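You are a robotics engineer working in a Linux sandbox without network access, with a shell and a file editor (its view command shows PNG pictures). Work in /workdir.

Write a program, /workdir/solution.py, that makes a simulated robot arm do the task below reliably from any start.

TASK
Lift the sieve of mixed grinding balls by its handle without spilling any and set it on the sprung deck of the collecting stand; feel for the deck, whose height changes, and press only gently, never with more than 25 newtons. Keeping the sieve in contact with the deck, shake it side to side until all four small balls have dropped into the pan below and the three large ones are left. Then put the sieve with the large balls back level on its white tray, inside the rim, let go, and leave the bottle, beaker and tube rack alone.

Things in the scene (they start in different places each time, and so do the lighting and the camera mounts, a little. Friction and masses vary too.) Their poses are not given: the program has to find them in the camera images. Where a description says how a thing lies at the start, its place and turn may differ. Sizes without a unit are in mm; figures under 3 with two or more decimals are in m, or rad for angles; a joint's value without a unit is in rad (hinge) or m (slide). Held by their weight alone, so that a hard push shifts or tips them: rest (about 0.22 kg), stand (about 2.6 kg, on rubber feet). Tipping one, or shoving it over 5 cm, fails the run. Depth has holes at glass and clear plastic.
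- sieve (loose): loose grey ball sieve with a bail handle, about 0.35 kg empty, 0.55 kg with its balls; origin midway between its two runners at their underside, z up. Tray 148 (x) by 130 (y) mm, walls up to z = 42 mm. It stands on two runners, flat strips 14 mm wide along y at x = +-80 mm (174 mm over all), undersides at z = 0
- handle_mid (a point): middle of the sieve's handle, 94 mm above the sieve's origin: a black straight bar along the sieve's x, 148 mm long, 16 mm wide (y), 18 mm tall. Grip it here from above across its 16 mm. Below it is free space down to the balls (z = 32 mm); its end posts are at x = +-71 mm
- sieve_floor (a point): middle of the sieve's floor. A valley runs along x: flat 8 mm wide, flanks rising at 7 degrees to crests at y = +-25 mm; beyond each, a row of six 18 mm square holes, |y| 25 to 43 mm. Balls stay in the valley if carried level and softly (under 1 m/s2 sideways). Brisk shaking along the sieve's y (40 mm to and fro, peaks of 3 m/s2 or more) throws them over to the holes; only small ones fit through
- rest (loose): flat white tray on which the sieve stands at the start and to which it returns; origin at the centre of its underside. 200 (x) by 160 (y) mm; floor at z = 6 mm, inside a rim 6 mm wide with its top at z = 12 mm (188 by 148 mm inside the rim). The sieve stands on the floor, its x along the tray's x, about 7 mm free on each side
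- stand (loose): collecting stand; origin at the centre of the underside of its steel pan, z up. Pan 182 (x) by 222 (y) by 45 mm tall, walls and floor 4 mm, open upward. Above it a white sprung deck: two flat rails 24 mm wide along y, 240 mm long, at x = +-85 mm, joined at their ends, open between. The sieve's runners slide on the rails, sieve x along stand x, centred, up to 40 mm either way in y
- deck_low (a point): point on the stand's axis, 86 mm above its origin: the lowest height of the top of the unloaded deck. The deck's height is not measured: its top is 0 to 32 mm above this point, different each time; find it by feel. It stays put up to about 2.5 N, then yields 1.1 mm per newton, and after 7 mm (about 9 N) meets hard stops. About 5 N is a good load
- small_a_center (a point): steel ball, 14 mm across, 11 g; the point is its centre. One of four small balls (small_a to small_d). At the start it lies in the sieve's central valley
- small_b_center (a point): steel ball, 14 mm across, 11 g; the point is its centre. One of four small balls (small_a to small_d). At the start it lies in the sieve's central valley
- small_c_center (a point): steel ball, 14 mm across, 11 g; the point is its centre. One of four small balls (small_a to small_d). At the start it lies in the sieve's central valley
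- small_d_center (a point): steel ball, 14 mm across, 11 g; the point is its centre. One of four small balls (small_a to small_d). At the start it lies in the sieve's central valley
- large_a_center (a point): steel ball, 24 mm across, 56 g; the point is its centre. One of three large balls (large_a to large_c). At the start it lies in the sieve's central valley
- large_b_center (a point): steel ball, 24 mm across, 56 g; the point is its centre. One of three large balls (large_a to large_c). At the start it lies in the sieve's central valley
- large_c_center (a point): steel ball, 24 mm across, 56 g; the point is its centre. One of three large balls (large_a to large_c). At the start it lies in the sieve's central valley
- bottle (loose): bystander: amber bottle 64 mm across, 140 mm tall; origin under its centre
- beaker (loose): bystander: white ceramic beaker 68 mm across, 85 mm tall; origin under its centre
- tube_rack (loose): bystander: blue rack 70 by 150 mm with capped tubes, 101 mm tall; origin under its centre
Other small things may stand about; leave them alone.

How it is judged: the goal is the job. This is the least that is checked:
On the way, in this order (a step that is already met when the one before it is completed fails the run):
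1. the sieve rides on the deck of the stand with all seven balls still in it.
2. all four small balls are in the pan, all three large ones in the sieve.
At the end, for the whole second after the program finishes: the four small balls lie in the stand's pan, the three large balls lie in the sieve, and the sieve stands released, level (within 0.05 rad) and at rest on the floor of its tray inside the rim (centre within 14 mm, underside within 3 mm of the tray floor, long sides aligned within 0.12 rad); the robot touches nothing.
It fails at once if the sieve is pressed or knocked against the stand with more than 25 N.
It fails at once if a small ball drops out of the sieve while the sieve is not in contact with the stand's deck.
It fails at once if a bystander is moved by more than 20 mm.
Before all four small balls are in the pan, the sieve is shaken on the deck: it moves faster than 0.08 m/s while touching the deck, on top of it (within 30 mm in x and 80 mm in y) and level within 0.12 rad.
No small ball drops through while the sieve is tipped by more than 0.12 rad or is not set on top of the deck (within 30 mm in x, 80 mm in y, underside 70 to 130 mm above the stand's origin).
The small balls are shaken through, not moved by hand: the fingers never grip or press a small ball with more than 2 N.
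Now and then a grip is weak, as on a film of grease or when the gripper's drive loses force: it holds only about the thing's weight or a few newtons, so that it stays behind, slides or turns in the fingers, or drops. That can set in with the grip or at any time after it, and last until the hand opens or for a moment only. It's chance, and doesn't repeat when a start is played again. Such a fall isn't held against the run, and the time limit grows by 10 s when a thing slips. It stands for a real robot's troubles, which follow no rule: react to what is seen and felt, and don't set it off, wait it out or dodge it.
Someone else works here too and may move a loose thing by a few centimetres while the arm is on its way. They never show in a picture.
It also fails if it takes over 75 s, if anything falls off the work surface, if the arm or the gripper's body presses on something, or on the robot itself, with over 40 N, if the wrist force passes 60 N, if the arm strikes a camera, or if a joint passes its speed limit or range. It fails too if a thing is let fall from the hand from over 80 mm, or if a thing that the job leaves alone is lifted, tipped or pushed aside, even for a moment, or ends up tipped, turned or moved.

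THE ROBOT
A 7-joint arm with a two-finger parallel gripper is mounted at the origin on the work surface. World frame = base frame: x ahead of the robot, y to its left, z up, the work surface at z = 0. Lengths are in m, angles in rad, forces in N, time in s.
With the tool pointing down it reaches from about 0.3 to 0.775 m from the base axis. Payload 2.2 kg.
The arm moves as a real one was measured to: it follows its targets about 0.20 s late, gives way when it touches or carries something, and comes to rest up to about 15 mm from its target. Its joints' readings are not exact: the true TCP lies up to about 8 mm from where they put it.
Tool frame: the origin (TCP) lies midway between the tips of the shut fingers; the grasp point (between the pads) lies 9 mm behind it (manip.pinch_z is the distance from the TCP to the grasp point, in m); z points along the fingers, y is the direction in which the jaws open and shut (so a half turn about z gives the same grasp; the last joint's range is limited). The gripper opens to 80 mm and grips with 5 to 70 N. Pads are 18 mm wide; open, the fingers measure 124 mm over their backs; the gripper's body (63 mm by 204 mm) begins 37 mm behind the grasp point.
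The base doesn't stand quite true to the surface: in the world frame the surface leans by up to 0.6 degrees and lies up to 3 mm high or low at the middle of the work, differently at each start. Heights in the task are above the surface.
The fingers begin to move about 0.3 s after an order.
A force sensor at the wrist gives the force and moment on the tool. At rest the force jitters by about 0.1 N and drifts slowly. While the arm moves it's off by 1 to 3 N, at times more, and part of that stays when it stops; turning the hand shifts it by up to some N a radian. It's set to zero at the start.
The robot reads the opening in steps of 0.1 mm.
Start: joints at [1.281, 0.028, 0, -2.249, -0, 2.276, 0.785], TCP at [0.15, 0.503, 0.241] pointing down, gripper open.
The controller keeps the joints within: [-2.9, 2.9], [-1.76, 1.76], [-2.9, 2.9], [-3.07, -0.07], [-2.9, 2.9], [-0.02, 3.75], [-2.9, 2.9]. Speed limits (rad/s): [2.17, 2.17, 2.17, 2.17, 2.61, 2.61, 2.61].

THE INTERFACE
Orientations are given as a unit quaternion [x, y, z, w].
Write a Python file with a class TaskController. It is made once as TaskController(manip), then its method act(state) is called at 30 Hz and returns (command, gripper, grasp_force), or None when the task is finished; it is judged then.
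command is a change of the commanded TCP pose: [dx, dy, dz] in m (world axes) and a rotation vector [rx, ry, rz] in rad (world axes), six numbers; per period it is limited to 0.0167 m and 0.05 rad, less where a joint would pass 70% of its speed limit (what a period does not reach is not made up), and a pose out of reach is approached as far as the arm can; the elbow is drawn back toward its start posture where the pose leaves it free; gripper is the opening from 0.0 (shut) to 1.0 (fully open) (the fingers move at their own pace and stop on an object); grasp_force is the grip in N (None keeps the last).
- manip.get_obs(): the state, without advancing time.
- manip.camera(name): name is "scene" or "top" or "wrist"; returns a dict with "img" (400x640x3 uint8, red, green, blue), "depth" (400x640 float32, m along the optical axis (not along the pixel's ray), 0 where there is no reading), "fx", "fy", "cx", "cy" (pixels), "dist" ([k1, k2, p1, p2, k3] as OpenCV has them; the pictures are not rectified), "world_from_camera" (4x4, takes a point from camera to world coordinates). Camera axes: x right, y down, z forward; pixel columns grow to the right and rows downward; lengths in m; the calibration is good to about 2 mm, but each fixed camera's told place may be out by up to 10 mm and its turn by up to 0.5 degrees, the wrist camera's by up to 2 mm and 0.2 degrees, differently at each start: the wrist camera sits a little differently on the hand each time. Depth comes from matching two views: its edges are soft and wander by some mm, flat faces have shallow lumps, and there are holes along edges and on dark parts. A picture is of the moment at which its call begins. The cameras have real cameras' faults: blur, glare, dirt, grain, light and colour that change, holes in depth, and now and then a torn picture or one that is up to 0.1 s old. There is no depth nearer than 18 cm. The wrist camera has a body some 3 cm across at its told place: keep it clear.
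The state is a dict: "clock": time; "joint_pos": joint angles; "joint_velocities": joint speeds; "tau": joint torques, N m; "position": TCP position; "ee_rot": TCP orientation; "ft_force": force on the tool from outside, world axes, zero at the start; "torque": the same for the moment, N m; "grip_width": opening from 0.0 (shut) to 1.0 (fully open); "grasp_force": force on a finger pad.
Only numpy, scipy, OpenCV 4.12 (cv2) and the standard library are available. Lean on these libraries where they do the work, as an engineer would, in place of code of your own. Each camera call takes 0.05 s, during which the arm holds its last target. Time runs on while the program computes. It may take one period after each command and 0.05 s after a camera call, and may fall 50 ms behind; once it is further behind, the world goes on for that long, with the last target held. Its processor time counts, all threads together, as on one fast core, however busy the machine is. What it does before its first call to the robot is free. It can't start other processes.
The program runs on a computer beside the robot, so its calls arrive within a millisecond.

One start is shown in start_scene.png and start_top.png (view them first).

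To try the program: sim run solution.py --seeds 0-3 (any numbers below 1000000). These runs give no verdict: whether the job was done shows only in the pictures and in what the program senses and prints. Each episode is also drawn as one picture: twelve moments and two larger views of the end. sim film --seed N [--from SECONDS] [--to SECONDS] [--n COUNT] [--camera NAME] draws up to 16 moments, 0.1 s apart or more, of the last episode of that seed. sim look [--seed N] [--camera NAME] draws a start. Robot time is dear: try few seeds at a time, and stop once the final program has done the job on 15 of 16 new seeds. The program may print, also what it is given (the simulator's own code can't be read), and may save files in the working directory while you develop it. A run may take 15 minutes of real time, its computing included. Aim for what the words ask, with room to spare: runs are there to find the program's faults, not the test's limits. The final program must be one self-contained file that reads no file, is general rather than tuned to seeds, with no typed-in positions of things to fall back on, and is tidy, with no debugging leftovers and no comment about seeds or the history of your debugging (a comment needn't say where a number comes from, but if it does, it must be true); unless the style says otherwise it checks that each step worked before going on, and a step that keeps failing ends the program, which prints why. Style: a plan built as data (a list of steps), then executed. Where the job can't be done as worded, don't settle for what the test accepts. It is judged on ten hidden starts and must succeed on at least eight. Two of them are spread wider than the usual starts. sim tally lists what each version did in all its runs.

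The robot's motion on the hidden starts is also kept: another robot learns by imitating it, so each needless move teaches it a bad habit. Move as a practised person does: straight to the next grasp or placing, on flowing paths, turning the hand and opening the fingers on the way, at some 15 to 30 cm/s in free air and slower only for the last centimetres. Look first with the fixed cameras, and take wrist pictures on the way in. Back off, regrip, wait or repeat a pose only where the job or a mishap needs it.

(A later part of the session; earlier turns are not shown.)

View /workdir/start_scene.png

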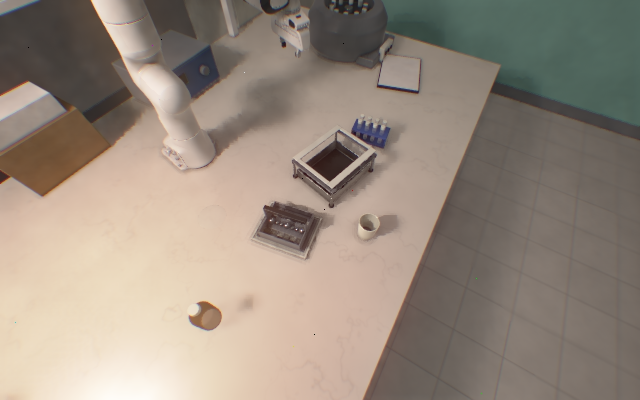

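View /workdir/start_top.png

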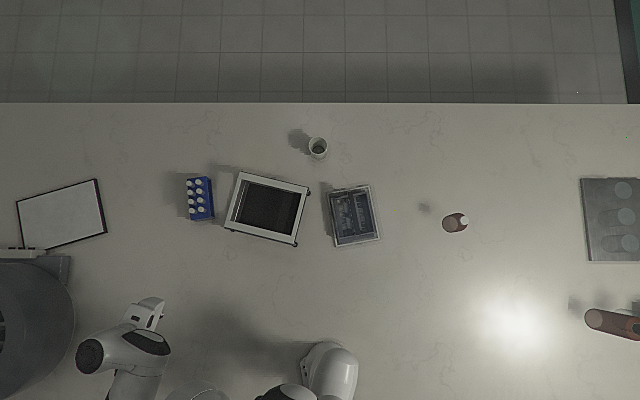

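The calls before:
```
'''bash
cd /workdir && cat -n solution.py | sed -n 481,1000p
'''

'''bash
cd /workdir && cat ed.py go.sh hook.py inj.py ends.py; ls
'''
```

```text
   481	        ca, sa, c, s = np.cos(alpha), np.sin(alpha), np.cos(angle), np.sin(angle)
   482	        frame = frame @ [[c, -s, 0, a], [s * ca, c * ca, -sa, -d * sa],
   483	                         [s * sa, c * sa, ca, d * ca], [0, 0, 0, 1]]
   484	        frames.append(frame[:3])
   485	    axes, origins = np.array(frames)[..., 2], np.array(frames)[..., 3]
   486	    return np.c_[np.cross(axes, origins[-1] + TOOL_LENGTH * axes[-1] - origins), axes].T
   487	
   488	
   489	def euler_axes(pose):
   490	    """From small changes of a pose to a shift and a rotation vector in world axes."""
   491	    matrix = np.eye(6)
   492	    matrix[3:5, 3:5] = turn(pose[5])
   493	    return matrix
   494	
   495	
   496	class Swing:
   497	    """Makes the commands that swing the hand to and fro in a straight line at SHAKE_HZ.
   498	
   499	    The joints answer very unequally, which would lift the sieve off the deck and ram it onto
   500	    the stops. So each is driven by the inverse of its own answer, and what error is left in its
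   501	    speed is learnt and cancelled as the swing goes on.
   502	    """
   503	
   504	    OMEGA = 2 * np.pi * SHAKE_HZ
   505	
   506	    def __init__(self, joints, direction):
   507	        self.jacobian = jacobian(joints)
   508	        self.inverse = np.linalg.pinv(self.jacobian)
   509	        self.lead = np.exp(1j * self.OMEGA * JOINT_LAG)
   510	        self.learnt = np.zeros(7, complex)
   511	        self.amplitude = SHAKE_AMPLITUDE
   512	        while self.strain(self.drive(direction)) > 0.88:
   513	            self.amplitude *= 0.97
   514	
   515	    def wanted(self, stroke):
   516	        return self.inverse[:, :3] @ stroke * self.amplitude
   517	
   518	    def drive(self, stroke):
   519	        wanted = self.wanted(stroke)
   520	        return self.lead * ((wanted + self.learnt * np.linalg.norm(stroke)) / JOINT_GAIN
   521	                            + JOINT_FRICTION * np.tanh(wanted / 0.004))
   522	
   523	    def strain(self, drive):
   524	        """The share of the allowed joint or hand speed that a drive asks for."""
   525	        return self.OMEGA * max(np.abs(drive).max() / 1.48,
   526	                                np.linalg.norm(self.jacobian[:3] @ drive) / 0.49)
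   527	
   528	    def wobble(self, t, stroke, joint_speeds):
   529	        """stroke(t) is the swing's direction, scaled by the share of full amplitude."""
   530	        phase = np.exp(1j * self.OMEGA * t)
   531	        late = t - JOINT_LAG.mean()
   532	        sizes = [self.wanted(stroke(late + dt)) for dt in (-PERIOD, 0, PERIOD)]
   533	        due = sizes[1] * phase.real + (sizes[2] - sizes[0]) * phase.imag / (2 * PERIOD * self.OMEGA)
   534	        error = due - self.inverse @ self.jacobian @ joint_speeds / self.OMEGA
   535	        self.learnt += 3.6 * PERIOD * error / phase
   536	        drive = self.drive(stroke(t))
   537	        return self.jacobian @ (drive * phase).imag / max(self.strain(drive), 1)
   538	
   539	
   540	class Arm:
   541	    """Follows a Path with the grasp point, trimming away what friction and load leave over."""
   542	
   543	    def __init__(self, state, pinch_z):
   544	        self.pinch = np.array([0, 0, pinch_z])
   545	        self.position, self.rotation = state["position"], Rotation.from_quat(state["ee_rot"])
   546	        self.forces = deque(maxlen=120)
   547	        self.sense(state)
   548	        self.path = Path(self.pose)
   549	        self.trim, self.error, self.wobble = np.zeros((3, 6))
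   550	        self.trimming = np.ones(6)      # per axis; zero where the hand is in contact
   551	        self.opening = 1.0
   552	
   553	    def sense(self, state):
   554	        self.state, self.time = state, state["clock"]
   555	        rotation = Rotation.from_quat(state["ee_rot"])
   556	        self.pose = np.r_[state["position"] - rotation.apply(self.pinch),
   557	                          (rotation * FLIP).as_euler("xyz")]
   558	        self.forces.append(state["ft_force"][2])
   559	
   560	    def force(self, count):
   561	        """Median of the latest readings of the upward force."""
   562	        return np.median(list(self.forces)[-count:])
   563	
   564	    def halt(self):
   565	        """Call off the move; a descent in free air is taken back to where the hand has got."""
   566	        self.path.brake(self.time)
   567	        self.wobble = np.zeros(6)
   568	        ahead = self.pose[2] - self.path.goal[2]
   569	        if ahead > 0 and self.trimming[2]:
   570	            self.path.add(self.time, 0.15, ahead * UP)
   571	
   572	    def command(self):
   573	        self.path.forget(self.time - 1)
   574	        due, axes = self.time - LAG, euler_axes(self.pose)
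   575	        joints = jacobian(self.state["joint_pos"])
   576	        feedback = joints * JOINT_FEEDBACK @ np.linalg.pinv(joints)
   577	        rate = (self.path.at(due + 0.1) - self.path.at(due - 0.1)) / 0.2
   578	        calm = 1 / (1 + np.sum((rate * [1, 1, 1, 0.2, 0.2, 0.2] / 0.08) ** 2))
   579	        error = axes @ (self.path.at(due) - self.pose)
   580	        change = error - self.error + 4 * PERIOD * error * [calm, calm, calm, 1, 1, calm]
   581	        limit = np.repeat([0.035, 0.08], 3)
   582	        self.trim = np.clip(self.trim + self.trimming * (feedback @ (self.trimming * change)),
   583	                            -limit, limit)
   584	        self.error = error
   585	
   586	        pose, extra = self.path.at(self.time), self.trim + self.wobble
   587	        rotation = tilted(pose[3:]) * FLIP
   588	        shift = pose[:3] + rotation.apply(self.pinch) + extra[:3] - self.position
   589	        twist = (Rotation.from_rotvec(extra[3:]) * rotation * self.rotation.inv()).as_rotvec()
   590	        shift *= 0.0166 / max(np.linalg.norm(shift), 0.0166)
   591	        twist *= 0.04 / max(np.linalg.norm(twist), 0.04)
   592	        self.position = self.position + shift
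   593	        self.rotation = Rotation.from_rotvec(twist) * self.rotation
   594	        return np.r_[shift, twist], self.opening, GRIP_FORCE
   595	
   596	
   597	# ---------------------------------------------------------------------------------------------
   598	# The job. Each step is a generator that yields once per control period.
   599	
   600	class TaskController:
   601	    def __init__(self, manip):
   602	        for face, search in itertools.product((HANDLE, WALLS, DECK, TRAY),
   603	                                              (EVERYWHERE, NEARBY, AROUND, CLOSELY)):
   604	            stencils(face, search)      # computing is free before the first call to the robot
   605	        self.manip = manip
   606	        self.arm = None
   607	        self.sieve = None
   608	        self.supports = {}              # "tray" and "stand"
   609	        self.origin = "tray"            # the support that the sieve last stood on
   610	        self.bystanders = None
   611	        self.seats = deque(maxlen=3)
   612	        self.first_seat = None
   613	        self.last_firm = None           # when the pads last pressed as hard as told
   614	        self.hanging_force = None       # the force reading with the sieve hanging free
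   615	        self.standing_height = None     # of the handle, with the sieve on the tray's floor
   616	        self.slipped = self.sifted = self.met_rim = False
   617	        self.steps = self.execute(PLAN)
   618	
   619	    def act(self, state):
   620	        if self.arm is None:
   621	            self.arm = Arm(state, self.manip.pinch_z)
   622	        self.arm.sense(state)
   623	        try:
   624	            next(self.steps)
   625	        except StopIteration:
   626	            return None
   627	        return self.arm.command()
   628	
   629	    def execute(self, plan):
   630	        todo, failures = deque(plan), Counter()
   631	        while todo:
   632	            step = todo.popleft()
   633	            try:
   634	                yield from getattr(self, step.action)(*step.args)
   635	            except Mishap as mishap:
   636	                failures[step] += 1
   637	                print(f"{self.arm.time:.1f} s, {step.action}: {mishap}")
   638	                if mishap.remedy is None or failures[step] >= MAX_TRIES:
   639	                    print("Giving up:", mishap)
   640	                    return
   641	                self.arm.halt()
   642	                todo = deque(mishap.remedy + ([] if self.sifted else SIFTING) + RETURN)
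   643	        print("Done: the small balls are sifted out and the sieve is back on its tray.")
   644	
   645	    # -- helpers ------------------------------------------------------------------------------
   646	
   647	    def look(self, name="wrist"):
   648	        """Take a picture; returns it and the hand's pose at that moment."""
   649	        hand, shot = self.arm.pose, self.manip.camera(name)
   650	        view = View(name, shot, [thing.place for thing in self.supports.values()])
   651	        self.arm.sense(self.manip.get_obs())
   652	        return view, hand
   653	
   654	    def wait(self, duration):
   655	        end = self.arm.time + duration
   656	        while self.arm.time < end:
   657	            yield
   658	
   659	    def steer(self, goal, duration=0.5):
   660	        """Bend the path to a new goal."""
   661	        arm = self.arm
   662	        arm.path.add(arm.time, duration, goal - arm.path.goal)
   663	
   664	    @property
   665	    def seat(self):
   666	        return np.median(self.seats, axis=0)
   667	
   668	    def floor(self, name):
   669	        return TRAY_FLOOR if name == "tray" else self.supports[name].top
   670	
   671	    def hand_over(self, name, gap):
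   672	        """The hand's pose that holds the sieve level and centred, gap above a support."""
   673	        support, seat = self.supports[name], self.seat
   674	        angles = support.angles - np.clip(seat[3:], -0.15, 0.15)
   675	        handle = support.point(self.floor(name) + gap) + tilted(support.angles).apply(HANDLE_MID)
   676	        return np.r_[handle - tilted(angles).apply(seat[:3]), angles]
   677	
   678	    def misfit(self, name):
   679	        """How far the held sieve is from standing on a support: x, y, z in its axes, and yaw."""
   680	        off = self.arm.pose - self.hand_over(name, 0)
   681	        return np.r_[off[:2] @ turn(self.supports[name].place[2]), off[2], off[5]]
   682	
   683	    def aligned(self, name, leeway=1.0):
   684	        return (np.abs(self.misfit(name)[[0, 1, 3]]) < leeway * np.array([0.003, 0.004, 0.025])).all()
   685	
   686	    def cluttered(self, xy):
   687	        """Where things other than the tray may show at the tray's height."""
   688	        return self.bystanders.near(xy) | within(xy, self.supports["stand"].place, STAND_HALF)
   689	
   690	    def check_grip(self):
   691	        state = self.arm.state
   692	        if state["grip_width"] < 0.1:
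   693	            raise Mishap("the sieve has left the fingers", REGRASP)
   694	        self.sieve.place = self.arm.pose[[0, 1, 5]]
   695	        if state["grasp_force"] > GRIP_FORCE / 2:
   696	            self.last_firm = self.arm.time
   697	        self.slipped |= self.arm.time - self.last_firm > 0.15
   698	
   699	    def watch(self, name):
   700	        """Update the sieve's seat and, once it is near, the support that it is bound for."""
   701	        view, hand = self.look()
   702	        seat, score = view.fit_seat(hand, self.seat * [1, 0, 1, 1, 1, 0])
   703	        self.seats.append(seat)
   704	        moved = np.abs(self.seat - self.first_seat)[[0, 2, 3, 4]]
   705	        self.slipped |= (moved > (0.005, 0.006, 0.06, 0.05)).any()
   706	
   707	        support, gap, found = self.supports[name], self.misfit(name)[2], None
   708	        if np.linalg.norm(hand[:2] - support.place[:2]) < (0.16 if name == "stand" else 0.22):
   709	            view.hide_sieve(hand, self.seat)
   710	            if name == "stand":
   711	                found = view.find(DECK, support.top, support.place)
   712	                if found.fit > 0.62 and found.seen > 0.12:
   713	                    support.update(found.thing, gap)
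   714	            elif gap > 0.04:        # from lower down, the tray is too near for the depth
   715	                found = view.find(TRAY, TRAY_RIM, support.place, skip=self.cluttered)
   716	                if found.fit > 0.8 and found.seen > 0.05:
   717	                    for _ in range(2 if found.seen > 0.2 else 1):   # a wide view outvotes old ones
   718	                        support.update(found.thing, gap)
   719	        self.note("watch", seat, score, found, self.misfit(name))
   720	        return view, hand
   721	
   722	    def note(self, *a):
   723	        pass
   724	
   725	    def feel(self, gain, limit):
   726	        """Move up or down toward the wanted load for one period; returns the load."""
   727	        load = self.arm.force(3) - self.hanging_force
   728	        self.arm.path.base = self.arm.path.base + UP * PERIOD * np.clip(gain * (load - LOAD),
   729	                                                                        -limit, limit)
   730	        return load
   731	
   732	    # -- steps --------------------------------------------------------------------------------
   733	
   734	    def survey(self):
   735	        """Find the stand and the sieve with a fixed camera."""
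   736	        for name in ("top", "scene", "top", "scene"):
   737	            view, _ = self.look(name)
   738	            deck = view.match(DECK, DECK_MID, WORKSPACE, EVERYWHERE, slack=0.026)
   739	            handle = view.match(HANDLE, HANDLE_TOP, WORKSPACE, EVERYWHERE, slack=0.022,
   740	                                skip=lambda xy: within(xy, deck.thing.place, STAND_HALF))
   741	            self.note("survey", deck, handle)
   742	            if min(deck.fit, handle.fit) > 0.6 and min(deck.seen, handle.seen) > 0.4:
   743	                break
   744	            yield
   745	        else:
   746	            raise Mishap("the fixed cameras do not show the sieve and the stand")
   747	        sieve, stand = handle.thing.place, deck.thing.place
   748	        sieve[2] = nearest_turn(sieve[2], np.arctan2(sieve[1], sieve[0]))
   749	        stand[2] = nearest_turn(stand[2], sieve[2])
   750	        flat = np.zeros(2)
   751	        self.sieve = Thing(sieve, 0.0, flat, TRAY_FLOOR + HANDLE_TOP)
   752	        self.supports = {"tray": Thing(sieve.copy(), 0.0, flat, TRAY_RIM),
   753	                         "stand": Thing(stand, 0.0, flat, deck.thing.top + 0.005)}
   754	        self.bystanders = Bystanders(view, sieve, stand)
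   755	
   756	    def grasp(self):
   757	        """Fly to the handle, correcting from the wrist camera on the way in, and grip it."""
   758	        arm = self.arm
   759	
   760	        def on_handle():
   761	            return np.r_[self.sieve.point(self.sieve.top - HANDLE_TOP + HANDLE_MID[2]),
   762	                         self.sieve.angles]
   763	
   764	        drop = (VIEW_HEIGHT + 0.02) * UP
   765	        start, shift = arm.path.goal, on_handle() + drop - arm.path.goal
   766	        travel = np.linalg.norm(shift[:3]) / FREE_SPEED + 0.7
   767	        arm.path.add(arm.time, travel, shift, ramp=0.7)
   768	        arm.path.add(arm.time + travel - 0.55, 1.4, -drop, ramp=0.65)
   769	        innermost = min(np.linspace(start, start + shift, 20)[:, :2], key=np.linalg.norm)
   770	        bow = np.r_[innermost * max(MIN_RADIUS / np.linalg.norm(innermost) - 1, 0), np.zeros(4)]
   771	        arm.path.add(arm.time, travel / 2, bow)
   772	        arm.path.add(arm.time + travel / 2, travel / 2, -bow)
   773	        arrival = arm.path.end
   774	        arm.opening, arm.trimming[:] = 1.0, 1
   775	        yield from self.wait(travel - 0.5)
   776	        empty_force = arm.force(30)
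   777	
   778	        while arm.time < arrival - 0.3:
   779	            view, hand = self.look()
   780	            base, descent = self.sieve.top - HANDLE_TOP, hand[2] - on_handle()[2]
   781	            if descent > 0.085:
   782	                found = view.find(HANDLE, self.sieve.top, self.sieve.place)
   783	                if found.fit > 0.75 and found.seen > 0.4:
   784	                    self.sieve.update(found.thing, descent)
   785	                    tray = view.find(TRAY, TRAY_RIM, self.supports["tray"].place,
   786	                                     skip=self.cluttered)
   787	                    if tray.fit > 0.75 and tray.seen > 0.1:
   788	                        self.supports["tray"].update(tray.thing, descent)
   789	            elif not self.sieve.sightings:
   790	                raise Mishap("the wrist camera does not show the handle", REGRASP)
   791	            else:
   792	                found = view.find(WALLS, base + WALL_TOP, self.sieve.place)
   793	                moved = np.linalg.norm(found.thing.place[:2] - self.sieve.place[:2]) > 0.006
   794	                if found.fit > 0.6 and found.seen > 0.3 and moved:
   795	                    self.sieve.place = found.thing.place
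   796	            self.note("grasp", found, arm.pose)
   797	            self.steer(on_handle())
   798	            arm.opening = 0.8
   799	            for _ in self.wait(0.15):
   800	                if arm.force(3) - empty_force > 10:
   801	                    raise Mishap("the fingers met something on the way down", REGRASP)
   802	                yield
   803	
   804	        deadline = arrival + 1.0
   805	        while arm.time < deadline and (np.abs(arm.pose - on_handle())[:3] > (0.007, 0.007, 0.04)).any():
   806	            yield
   807	        arm.opening, deadline = 0.0, arm.time + 1.5
   808	        while arm.time < deadline and arm.state["grasp_force"] < 0.8 * GRIP_FORCE:
   809	            if arm.state["grip_width"] < 0.35 and arm.trimming.any():
   810	                arm.trimming[:], empty_force = 0, arm.force(5)
   811	            yield
   812	        if not 0.15 < arm.state["grip_width"] < 0.25 or arm.state["grasp_force"] < GRIP_FORCE / 2:
   813	            raise Mishap("the fingers have no firm hold of the handle", REGRASP)
   814	
   815	        off = on_handle() - arm.pose
   816	        expected = np.array([(off[:2] @ turn(arm.pose[5]))[0], 0, off[2], 0, off[4], 0])
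   817	        self.seats.append(expected)
   818	        for _ in range(2):
   819	            view, hand = self.look()
   820	            self.seats.append(view.fit_seat(hand, expected)[0])
   821	        self.note("seat", *self.seats)
   822	        self.first_seat, self.last_firm, self.slipped = self.seat, arm.time, False
   823	        self.hanging_force = empty_force - SIEVE_WEIGHT
   824	        if self.standing_height is None:
   825	            self.standing_height = arm.pose[2] + self.seat[2]
   826	        if abs(self.seat[0]) > 0.012 or abs(self.seat[2]) > 0.008:
   827	            raise Mishap("the grip is off the handle's middle", REGRASP)
   828	
   829	    def carry(self, name):
   830	        """Take the sieve, level and softly, to hover centred over a support."""
   831	        arm, putting_back = self.arm, name == "origin"
   832	        name = self.origin if putting_back else name
   833	        start, goal = arm.path.goal, self.hand_over(name, HOVER)
   834	        distance = np.linalg.norm((goal - start)[:2])
   835	        misfit = self.misfit(name)
   836	        if name == "stand" and abs(misfit[2]) < HOVER and self.aligned(name, 1.7):
   837	            return
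   838	
   839	        near = np.abs(misfit[:2]).max() < 0.06
   840	        if near and putting_back:
   841	            for _ in self.wait(0.4):    # a sieve that is staying behind leaves the fingers now
   842	                self.check_grip()
   843	                yield
   844	            if self.misfit(name)[2] < HOVER:
   845	                return
   846	            self.steer(goal, 0.6 + abs(start[2] - goal[2]) / 0.12)
   847	        else:
   848	            if near:
   849	                top = self.floor(name) + (0 if name == "stand" else 0.06)
   850	            else:
   851	                top = max(self.supports["stand"].top, self.bystanders.tallest_between(start, goal))
   852	            cruise = goal[2] - HOVER - self.floor(name) + top + CLEARANCE
   853	            rise, fall = cruise - start[2], cruise - goal[2]
   854	            rising, falling = 0.55 + abs(rise) / 0.2, 0.65 + fall / 0.17
   855	            travel = max(distance / CARRY_SPEED + 0.8, 1.0)
   856	            set_off = arm.time + max(rising * np.interp(distance, (0.28, 0.4), (0.5, 0.36)), 0.4)
   857	            arm.path.add(arm.time, rising, rise * UP)
   858	            arm.path.add(set_off, travel, (goal - start) * (1 - UP))
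   859	            arm.path.add(set_off + travel - 0.45, falling, -fall * UP)
   860	        arrival, arm.trimming[:] = arm.path.end, 1
   861	
   862	        while True:
   863	            for _ in self.wait(0.17):
   864	                self.check_grip()
   865	                yield
   866	            self.watch(name)
   867	            self.check_grip()
   868	            if self.slipped and not putting_back and not near:
   869	                if np.linalg.norm((arm.path.at(arm.time) - start)[:2]) < 0.03:
   870	                    raise Mishap("the sieve slips in the fingers", PUT_BACK)
   871	            self.steer(self.hand_over(name, HOVER))
   872	            leeway = np.interp(arm.time - arrival, (1, 2), (1, 2))
   873	            if arm.time > arrival and self.supports[name].sightings and self.aligned(name, leeway):
   874	                break
   875	            if arm.time > arrival + 3:
   876	                raise Mishap(f"the sieve does not settle over the {name}", TRY_AGAIN)
   877	        if not near:
   878	            self.hanging_force = arm.force(45)
   879	
   880	    def set_down(self, name):
   881	        """Lower by feel until the support takes the sieve's weight."""
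   882	        arm, putting_back = self.arm, name == "origin"
   883	        name = self.origin if putting_back else name
   884	        arm.trimming[2] = 0
   885	        deadline, next_look, load = arm.time + 4, arm.time + 0.2, 0
   886	        while load < LOAD - 1:
   887	            self.check_grip()
   888	            load = self.feel(0.01, 0.028 if name == "stand" else 0.018)
   889	            if load > 2:
   890	                arm.trimming[:] = 0
   891	            if arm.time > next_look and name == "stand":
   892	                self.watch(name)
   893	                next_look = arm.time + 0.2
   894	                if not self.aligned(name, 2.2) and not putting_back:
   895	                    raise Mishap("the sieve is not centred on the deck", TRY_AGAIN)
   896	            if arm.time > deadline or self.misfit(name)[2] < -0.02:
   897	                raise Mishap(f"no {name} to be felt under the sieve", TRY_AGAIN)
   898	            yield
   899	        self.origin = name
   900	        self.note("down", self.misfit(name), arm.state["torque"], self.hanging_force, arm.pose[2:3] + self.seat[2] - self.standing_height)
   901	        if putting_back:
   902	            return
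   903	        too_high = arm.pose[2] + self.seat[2] - self.standing_height > 0.0035
   904	        if name == "tray" and too_high and not (self.slipped or self.met_rim):
   905	            self.met_rim = True     # a second time it is left to inspect, which has a clear view
   906	            raise Mishap("the sieve has come down on the tray's rim", TRY_AGAIN)
   907	        if name == "stand" and self.slipped:
   908	            raise Mishap("the sieve has slipped in the fingers", REGRASP)
   909	
   910	    def sift(self):
   911	        """Shake on the deck in bouts until the wrist camera shows no small ball."""
   912	        arm = self.arm
   913	        axes = tilted(self.supports["stand"].angles).as_matrix()
   914	        swing = Swing(arm.state["joint_pos"], axes[:, 1])
   915	
   916	        def stroke(t):
   917	            cycle = t * SHAKE_HZ
   918	            swell = np.clip(min(cycle / 1.6, (cycles - cycle) / 0.7), 0, 1)
   919	            skew = np.interp(cycle, (1.5, 2, 3.2, 3.8), (0, -SHAKE_SKEW, -SHAKE_SKEW, SHAKE_SKEW))
   920	            return swell * axes @ [skew * (-1) ** bout, 1, 0]
   921	
   922	        for bout in range(MAX_BOUTS):
   923	            start, cycles = arm.time, SHAKE_CYCLES
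   924	            while (t := arm.time - start) < cycles / SHAKE_HZ:
   925	                self.check_grip()
   926	                if self.slipped:
   927	                    cycles = min(cycles, t * SHAKE_HZ + 0.5)
   928	                arm.wobble = swing.wobble(t, stroke, arm.state["joint_velocities"])
   929	                arm.trim *= [0.85, 0.85, 1, 0.85, 0.85, 0.85]   # shaking frees the joints
   930	                if self.feel(0.002, 0.01) > 16:
   931	                    raise Mishap("the sieve catches on the deck", TRY_AGAIN)
   932	                yield
   933	            arm.wobble = np.zeros(6)
   934	            for _ in self.wait(0.45):
   935	                self.feel(0.002, 0.01)
   936	                yield
   937	            views = [self.watch("stand") for _ in range(2)]
   938	            if self.slipped:
   939	                raise Mishap("the sieve has slipped in the fingers", REGRASP)
   940	            self.note("glint", [view.glint_in_held_sieve(hand, self.seat) for view, hand in views])
   941	            if not all(view.glint_in_held_sieve(hand, self.seat) > GLINT for view, hand in views):
   942	                break
   943	            if abs(self.misfit("stand")[0]) > 0.006:
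   944	                raise Mishap("the sieve has wandered across the rails", TRY_AGAIN)
   945	        self.sifted = True      # a glint that outlasts every bout is left to inspect's depth
   946	
   947	    def let_go(self):
   948	        """Open the fingers and rise to where the wrist camera shows the whole sieve."""
   949	        arm = self.arm
   950	        arm.opening, deadline = 1.0, arm.time + 1.5
   951	        while arm.state["grip_width"] < 0.3:
   952	            if arm.time > deadline:
   953	                raise Mishap("the fingers do not open")
   954	            yield
   955	        place, stand = self.sieve.place, self.supports["stand"]
   956	        floor = stand.top if within(place[:2], stand.place, (0.17, 0.18)) else 0
   957	        height = floor + HANDLE_TOP + VIEW_HEIGHT
   958	        beside = place[:2] + turn(place[2]) @ [0, -0.035]   # the handle then hides no ball
   959	        shift = np.r_[beside, height, 0, 0, place[2]] - arm.path.goal
   960	        arm.path.add(arm.time, 0.55 + abs(shift[2]) / 0.24, shift * UP, ramp=0.55)
   961	        arm.path.add(arm.time + 0.45, 0.5 + np.linalg.norm(shift[:2]) / 0.2, shift * (1 - UP))
   962	        yield from self.wait(0.3)
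   963	        arm.trimming[:] = 1
   964	        yield from self.wait(arm.path.end + 0.15 - arm.time)
   965	
   966	    def find_sieve(self):
   967	        """Look for the handle wherever a mishap has left it: on the tray, surface or stand."""
   968	        stand = self.supports["stand"]
   969	        levels = np.arange(HANDLE_TOP + 0.003, stand.top + HANDLE_TOP + 0.015, 0.015)
   970	        for name in ("wrist", "wrist", "scene", "top"):
   971	            view, _ = self.look(name)
   972	            guess, search = (self.sieve.place, NEARBY) if name == "wrist" else (WORKSPACE, EVERYWHERE)
   973	            matches = [view.match(HANDLE, level, guess, search, slack=0.008,
   974	                                  skip=self.cluttered if level < stand.top + 0.04 else None)
   975	                       for level in levels]
   976	            best = max(matches, key=lambda match: match.score)
   977	            self.note("find", name, best)
   978	            if best.fit > 0.7 and best.seen > 0.5:
   979	                best.thing.place[2] = nearest_turn(best.thing.place[2], self.sieve.place[2])
   980	                self.sieve = best.thing
   981	                self.origin = "stand" if self.sieve.top > stand.top + HANDLE_TOP / 2 else "tray"
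   982	                return
   983	            yield
   984	        raise Mishap("no camera shows the sieve standing upright")
   985	
   986	    def inspect(self):
   987	        """Check from above that the sieve stands in its tray with no small ball in it."""
   988	        tray = self.supports["tray"]
   989	        for _ in range(3):
   990	            view, _ = self.look()
   991	            found = view.find(TRAY, TRAY_RIM, tray.place, skip=self.cluttered)
   992	            handle = view.find(HANDLE, TRAY_FLOOR + HANDLE_TOP, self.sieve.place)
   993	            if found.fit > 0.75 and found.seen > 0.1:
   994	                tray.sightings.clear()
   995	                tray.update(found.thing)
   996	            sieve = handle.thing
   997	            off = np.r_[(sieve.place - tray.place)[:2] @ turn(tray.place[2]),
   998	                        sieve.place[2] - tray.place[2], sieve.top - HANDLE_TOP - TRAY_FLOOR]
   999	            seated = handle.fit > 0.7 and (np.abs(off) < (0.010, 0.013, 0.09, 0.0022)).all()
  1000	            ball = handle.fit > 0.7 and view.ball_in_standing_sieve(sieve)
```

```text
s=open('solution.py').read()
def rep(a,b):
    global s
    assert a in s,a
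    s=s.replace(a,b)
def between(a,b,new):
    global s
    i=s.index(a);j=s.index(b,i);s=s[:i]+new+s[j:]
def save(): open('solution.py','w').write(s)
cat solution.py hook.py $2 > dev.py; sim run dev.py --seeds $1 | grep -v drawn | while IFS= read -r l; do echo "$l" | sed 's/(forces smoothed.*limit)//'; case "$l" in *data/run_*) grep -E "survey|seat|down|glint|inspect|find" $l/notes | cut -c1-200 | sed 's/^/      /';; esac; done

import pickle as _pk, os as _os, time as _tm
_Base = TaskController
class _M:
    def __init__(s, m, pics): s.m, s.pics, s.pinch_z = m, pics, m.pinch_z
    def get_obs(s): return s.m.get_obs()
    def camera(s, n):
        o = s.m.get_obs(); c = s.m.camera(n); s.pics.append((n, o, c)); return c
class TaskController(_Base):
    def __init__(s, m):
        s._pics, s._log = [], []; s._notes = []
        _Base.__init__(s, _M(m, s._pics))
    def _save(s):
        fn = f'/workdir/data/run_{int(_tm.time()*10)%10**6}_{_os.getpid()%1000}'
        _os.makedirs(fn); _pk.dump(s._log, open(fn + '/log.pkl', 'wb')); print(fn); open(fn + '/notes', 'w').write('\n'.join(s._notes) + '\n')
        for i, p in enumerate(s._pics): _pk.dump(p, open(f'{fn}/p{i:03d}.pkl', 'wb'))
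    def act(s, st):
        try: r = _Base.act(s, st)
        except Exception: s._save(); raise
        if st['clock'] > 73: r = None
        if r is None: s._save()
        else: s._log.append(dict(st, u=np.array(r[0]), grip=r[1]))
        return r
    def note(s, tag, *a):
        def f(x):
            if isinstance(x, Match): return f"<{f(x.thing.place)} top {x.thing.top*1e3:.1f} fit {x.fit:.2f} seen {x.seen:.2f}>"
            if isinstance(x, np.ndarray): return '[' + ' '.join(f'{v*1e3:.0f}' if abs(v)>.02 else f'{v*1e3:.1f}' for v in x) + ']'
            if isinstance(x, (float, np.floating)): return f'{x:.2f}'
            return str(x)
        s._notes.append(f'{s.arm.time:.2f} {tag} ' + ' '.join(map(f, a)))

_Logged = TaskController
class _F:
    def __init__(s, m, c): s.m, s.c, s.pinch_z = m, c, m.pinch_z
    def get_obs(s): return s.c._fake(s.m.get_obs())
    def camera(s, n): return s.m.camera(n)
class TaskController(_Logged):
    def __init__(s, m):
        _Logged.__init__(s, _F(m, s)); s._on = None; s._done = False; s._ph = ''; s._t = 0
    def _mark(s, ph): s._ph, s._t = ph, s.arm.time
    def carry(s, n):
        s._mark('carry' + n)
        if n == 'tray' and FAULT.startswith('tray') and not s._done:
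            s._done = True; t = s.supports['tray']; t.place = t.place + eval(FAULT[4:]); t.sightings.clear(); t.update(t); t.update(t); t.update(t)
        yield from _Logged.carry(s, n)
    def sift(s): s._mark('sift'); yield from _Logged.sift(s)
    def _fake(s, st):
        if s._on == 'stay': st = dict(st, grip_width=.194, grasp_force=70.)
        return st
    def act(s, st):
        kind, ph, dt = (FAULT.split() + [0, 0])[:3] if not FAULT.startswith('tray') else (0, 0, 0)
        if not s._done and s._ph == ph and st['clock'] > s._t + float(dt):
            s._on, s._done, s._z = kind, True, st['position'][2]; print('INJECT', FAULT, st['clock'])
        if s._on == 'stay' and st['position'][2] > s._z + .004: s._on = 'stay2'
        r = _Logged.act(s, s._fake(st))
        if r is None: return r
        if r[1] > .5: s._on = None
        if s._on == 'stay': r = (r[0], .215, 70)
        if s._on == 'stay2': r = (r[0], .215 if st['position'][2] < s._z + .02 else 0, 70)
        if s._on == 'weak': r = (r[0], r[1], 5)
        return r
import cv2,sys,glob,numpy as np,os
ims=[]
for s in sys.argv[1:]:
    f=max(glob.glob(f'pics/film_*_{s}.png'),key=os.path.getmtime);im=cv2.imread(f)[675:]
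    w=im[:350,60:420];t=cv2.resize(im[130:330,740:1090],(612,350),interpolation=cv2.INTER_CUBIC)
    n=lambda a:np.clip(a*(235/np.percentile(a,97)),0,255).astype(np.uint8)
    im=np.hstack([n(w),n(t)]);cv2.putText(im,s,(5,30),0,1,(0,0,255),2);ims.append(im)
if len(ims)%2: ims.append(ims[0]*0)
cv2.imwrite('/tmp/c.png',np.vstack([np.hstack(ims[i:i+2]) for i in range(0,len(ims),2)]))
a1.py
a2.py
a3.py
an.py
bl.py
cap.py
co.py
data
dev.py
dev_13.py
dev_14.py
dev_15.py
dev_16.py
dev_17.py
dev_18.py
dev_19.py
ed.py
ends.py
ex1.py
ex2.py
ex3.py
go.sh
hm.py
hook.py
idn.py
idn2.py
ih.py
ih2.py
inj.py
kin.py
pics
pl.py
r6.sh
sh.py
solution.py
start_scene.png
start_top.png
t1.py
t2.py
t3.py
t4.py
t5.py
t6.py
t7.py
t8.py
v1.py
view.py
vis.py
```

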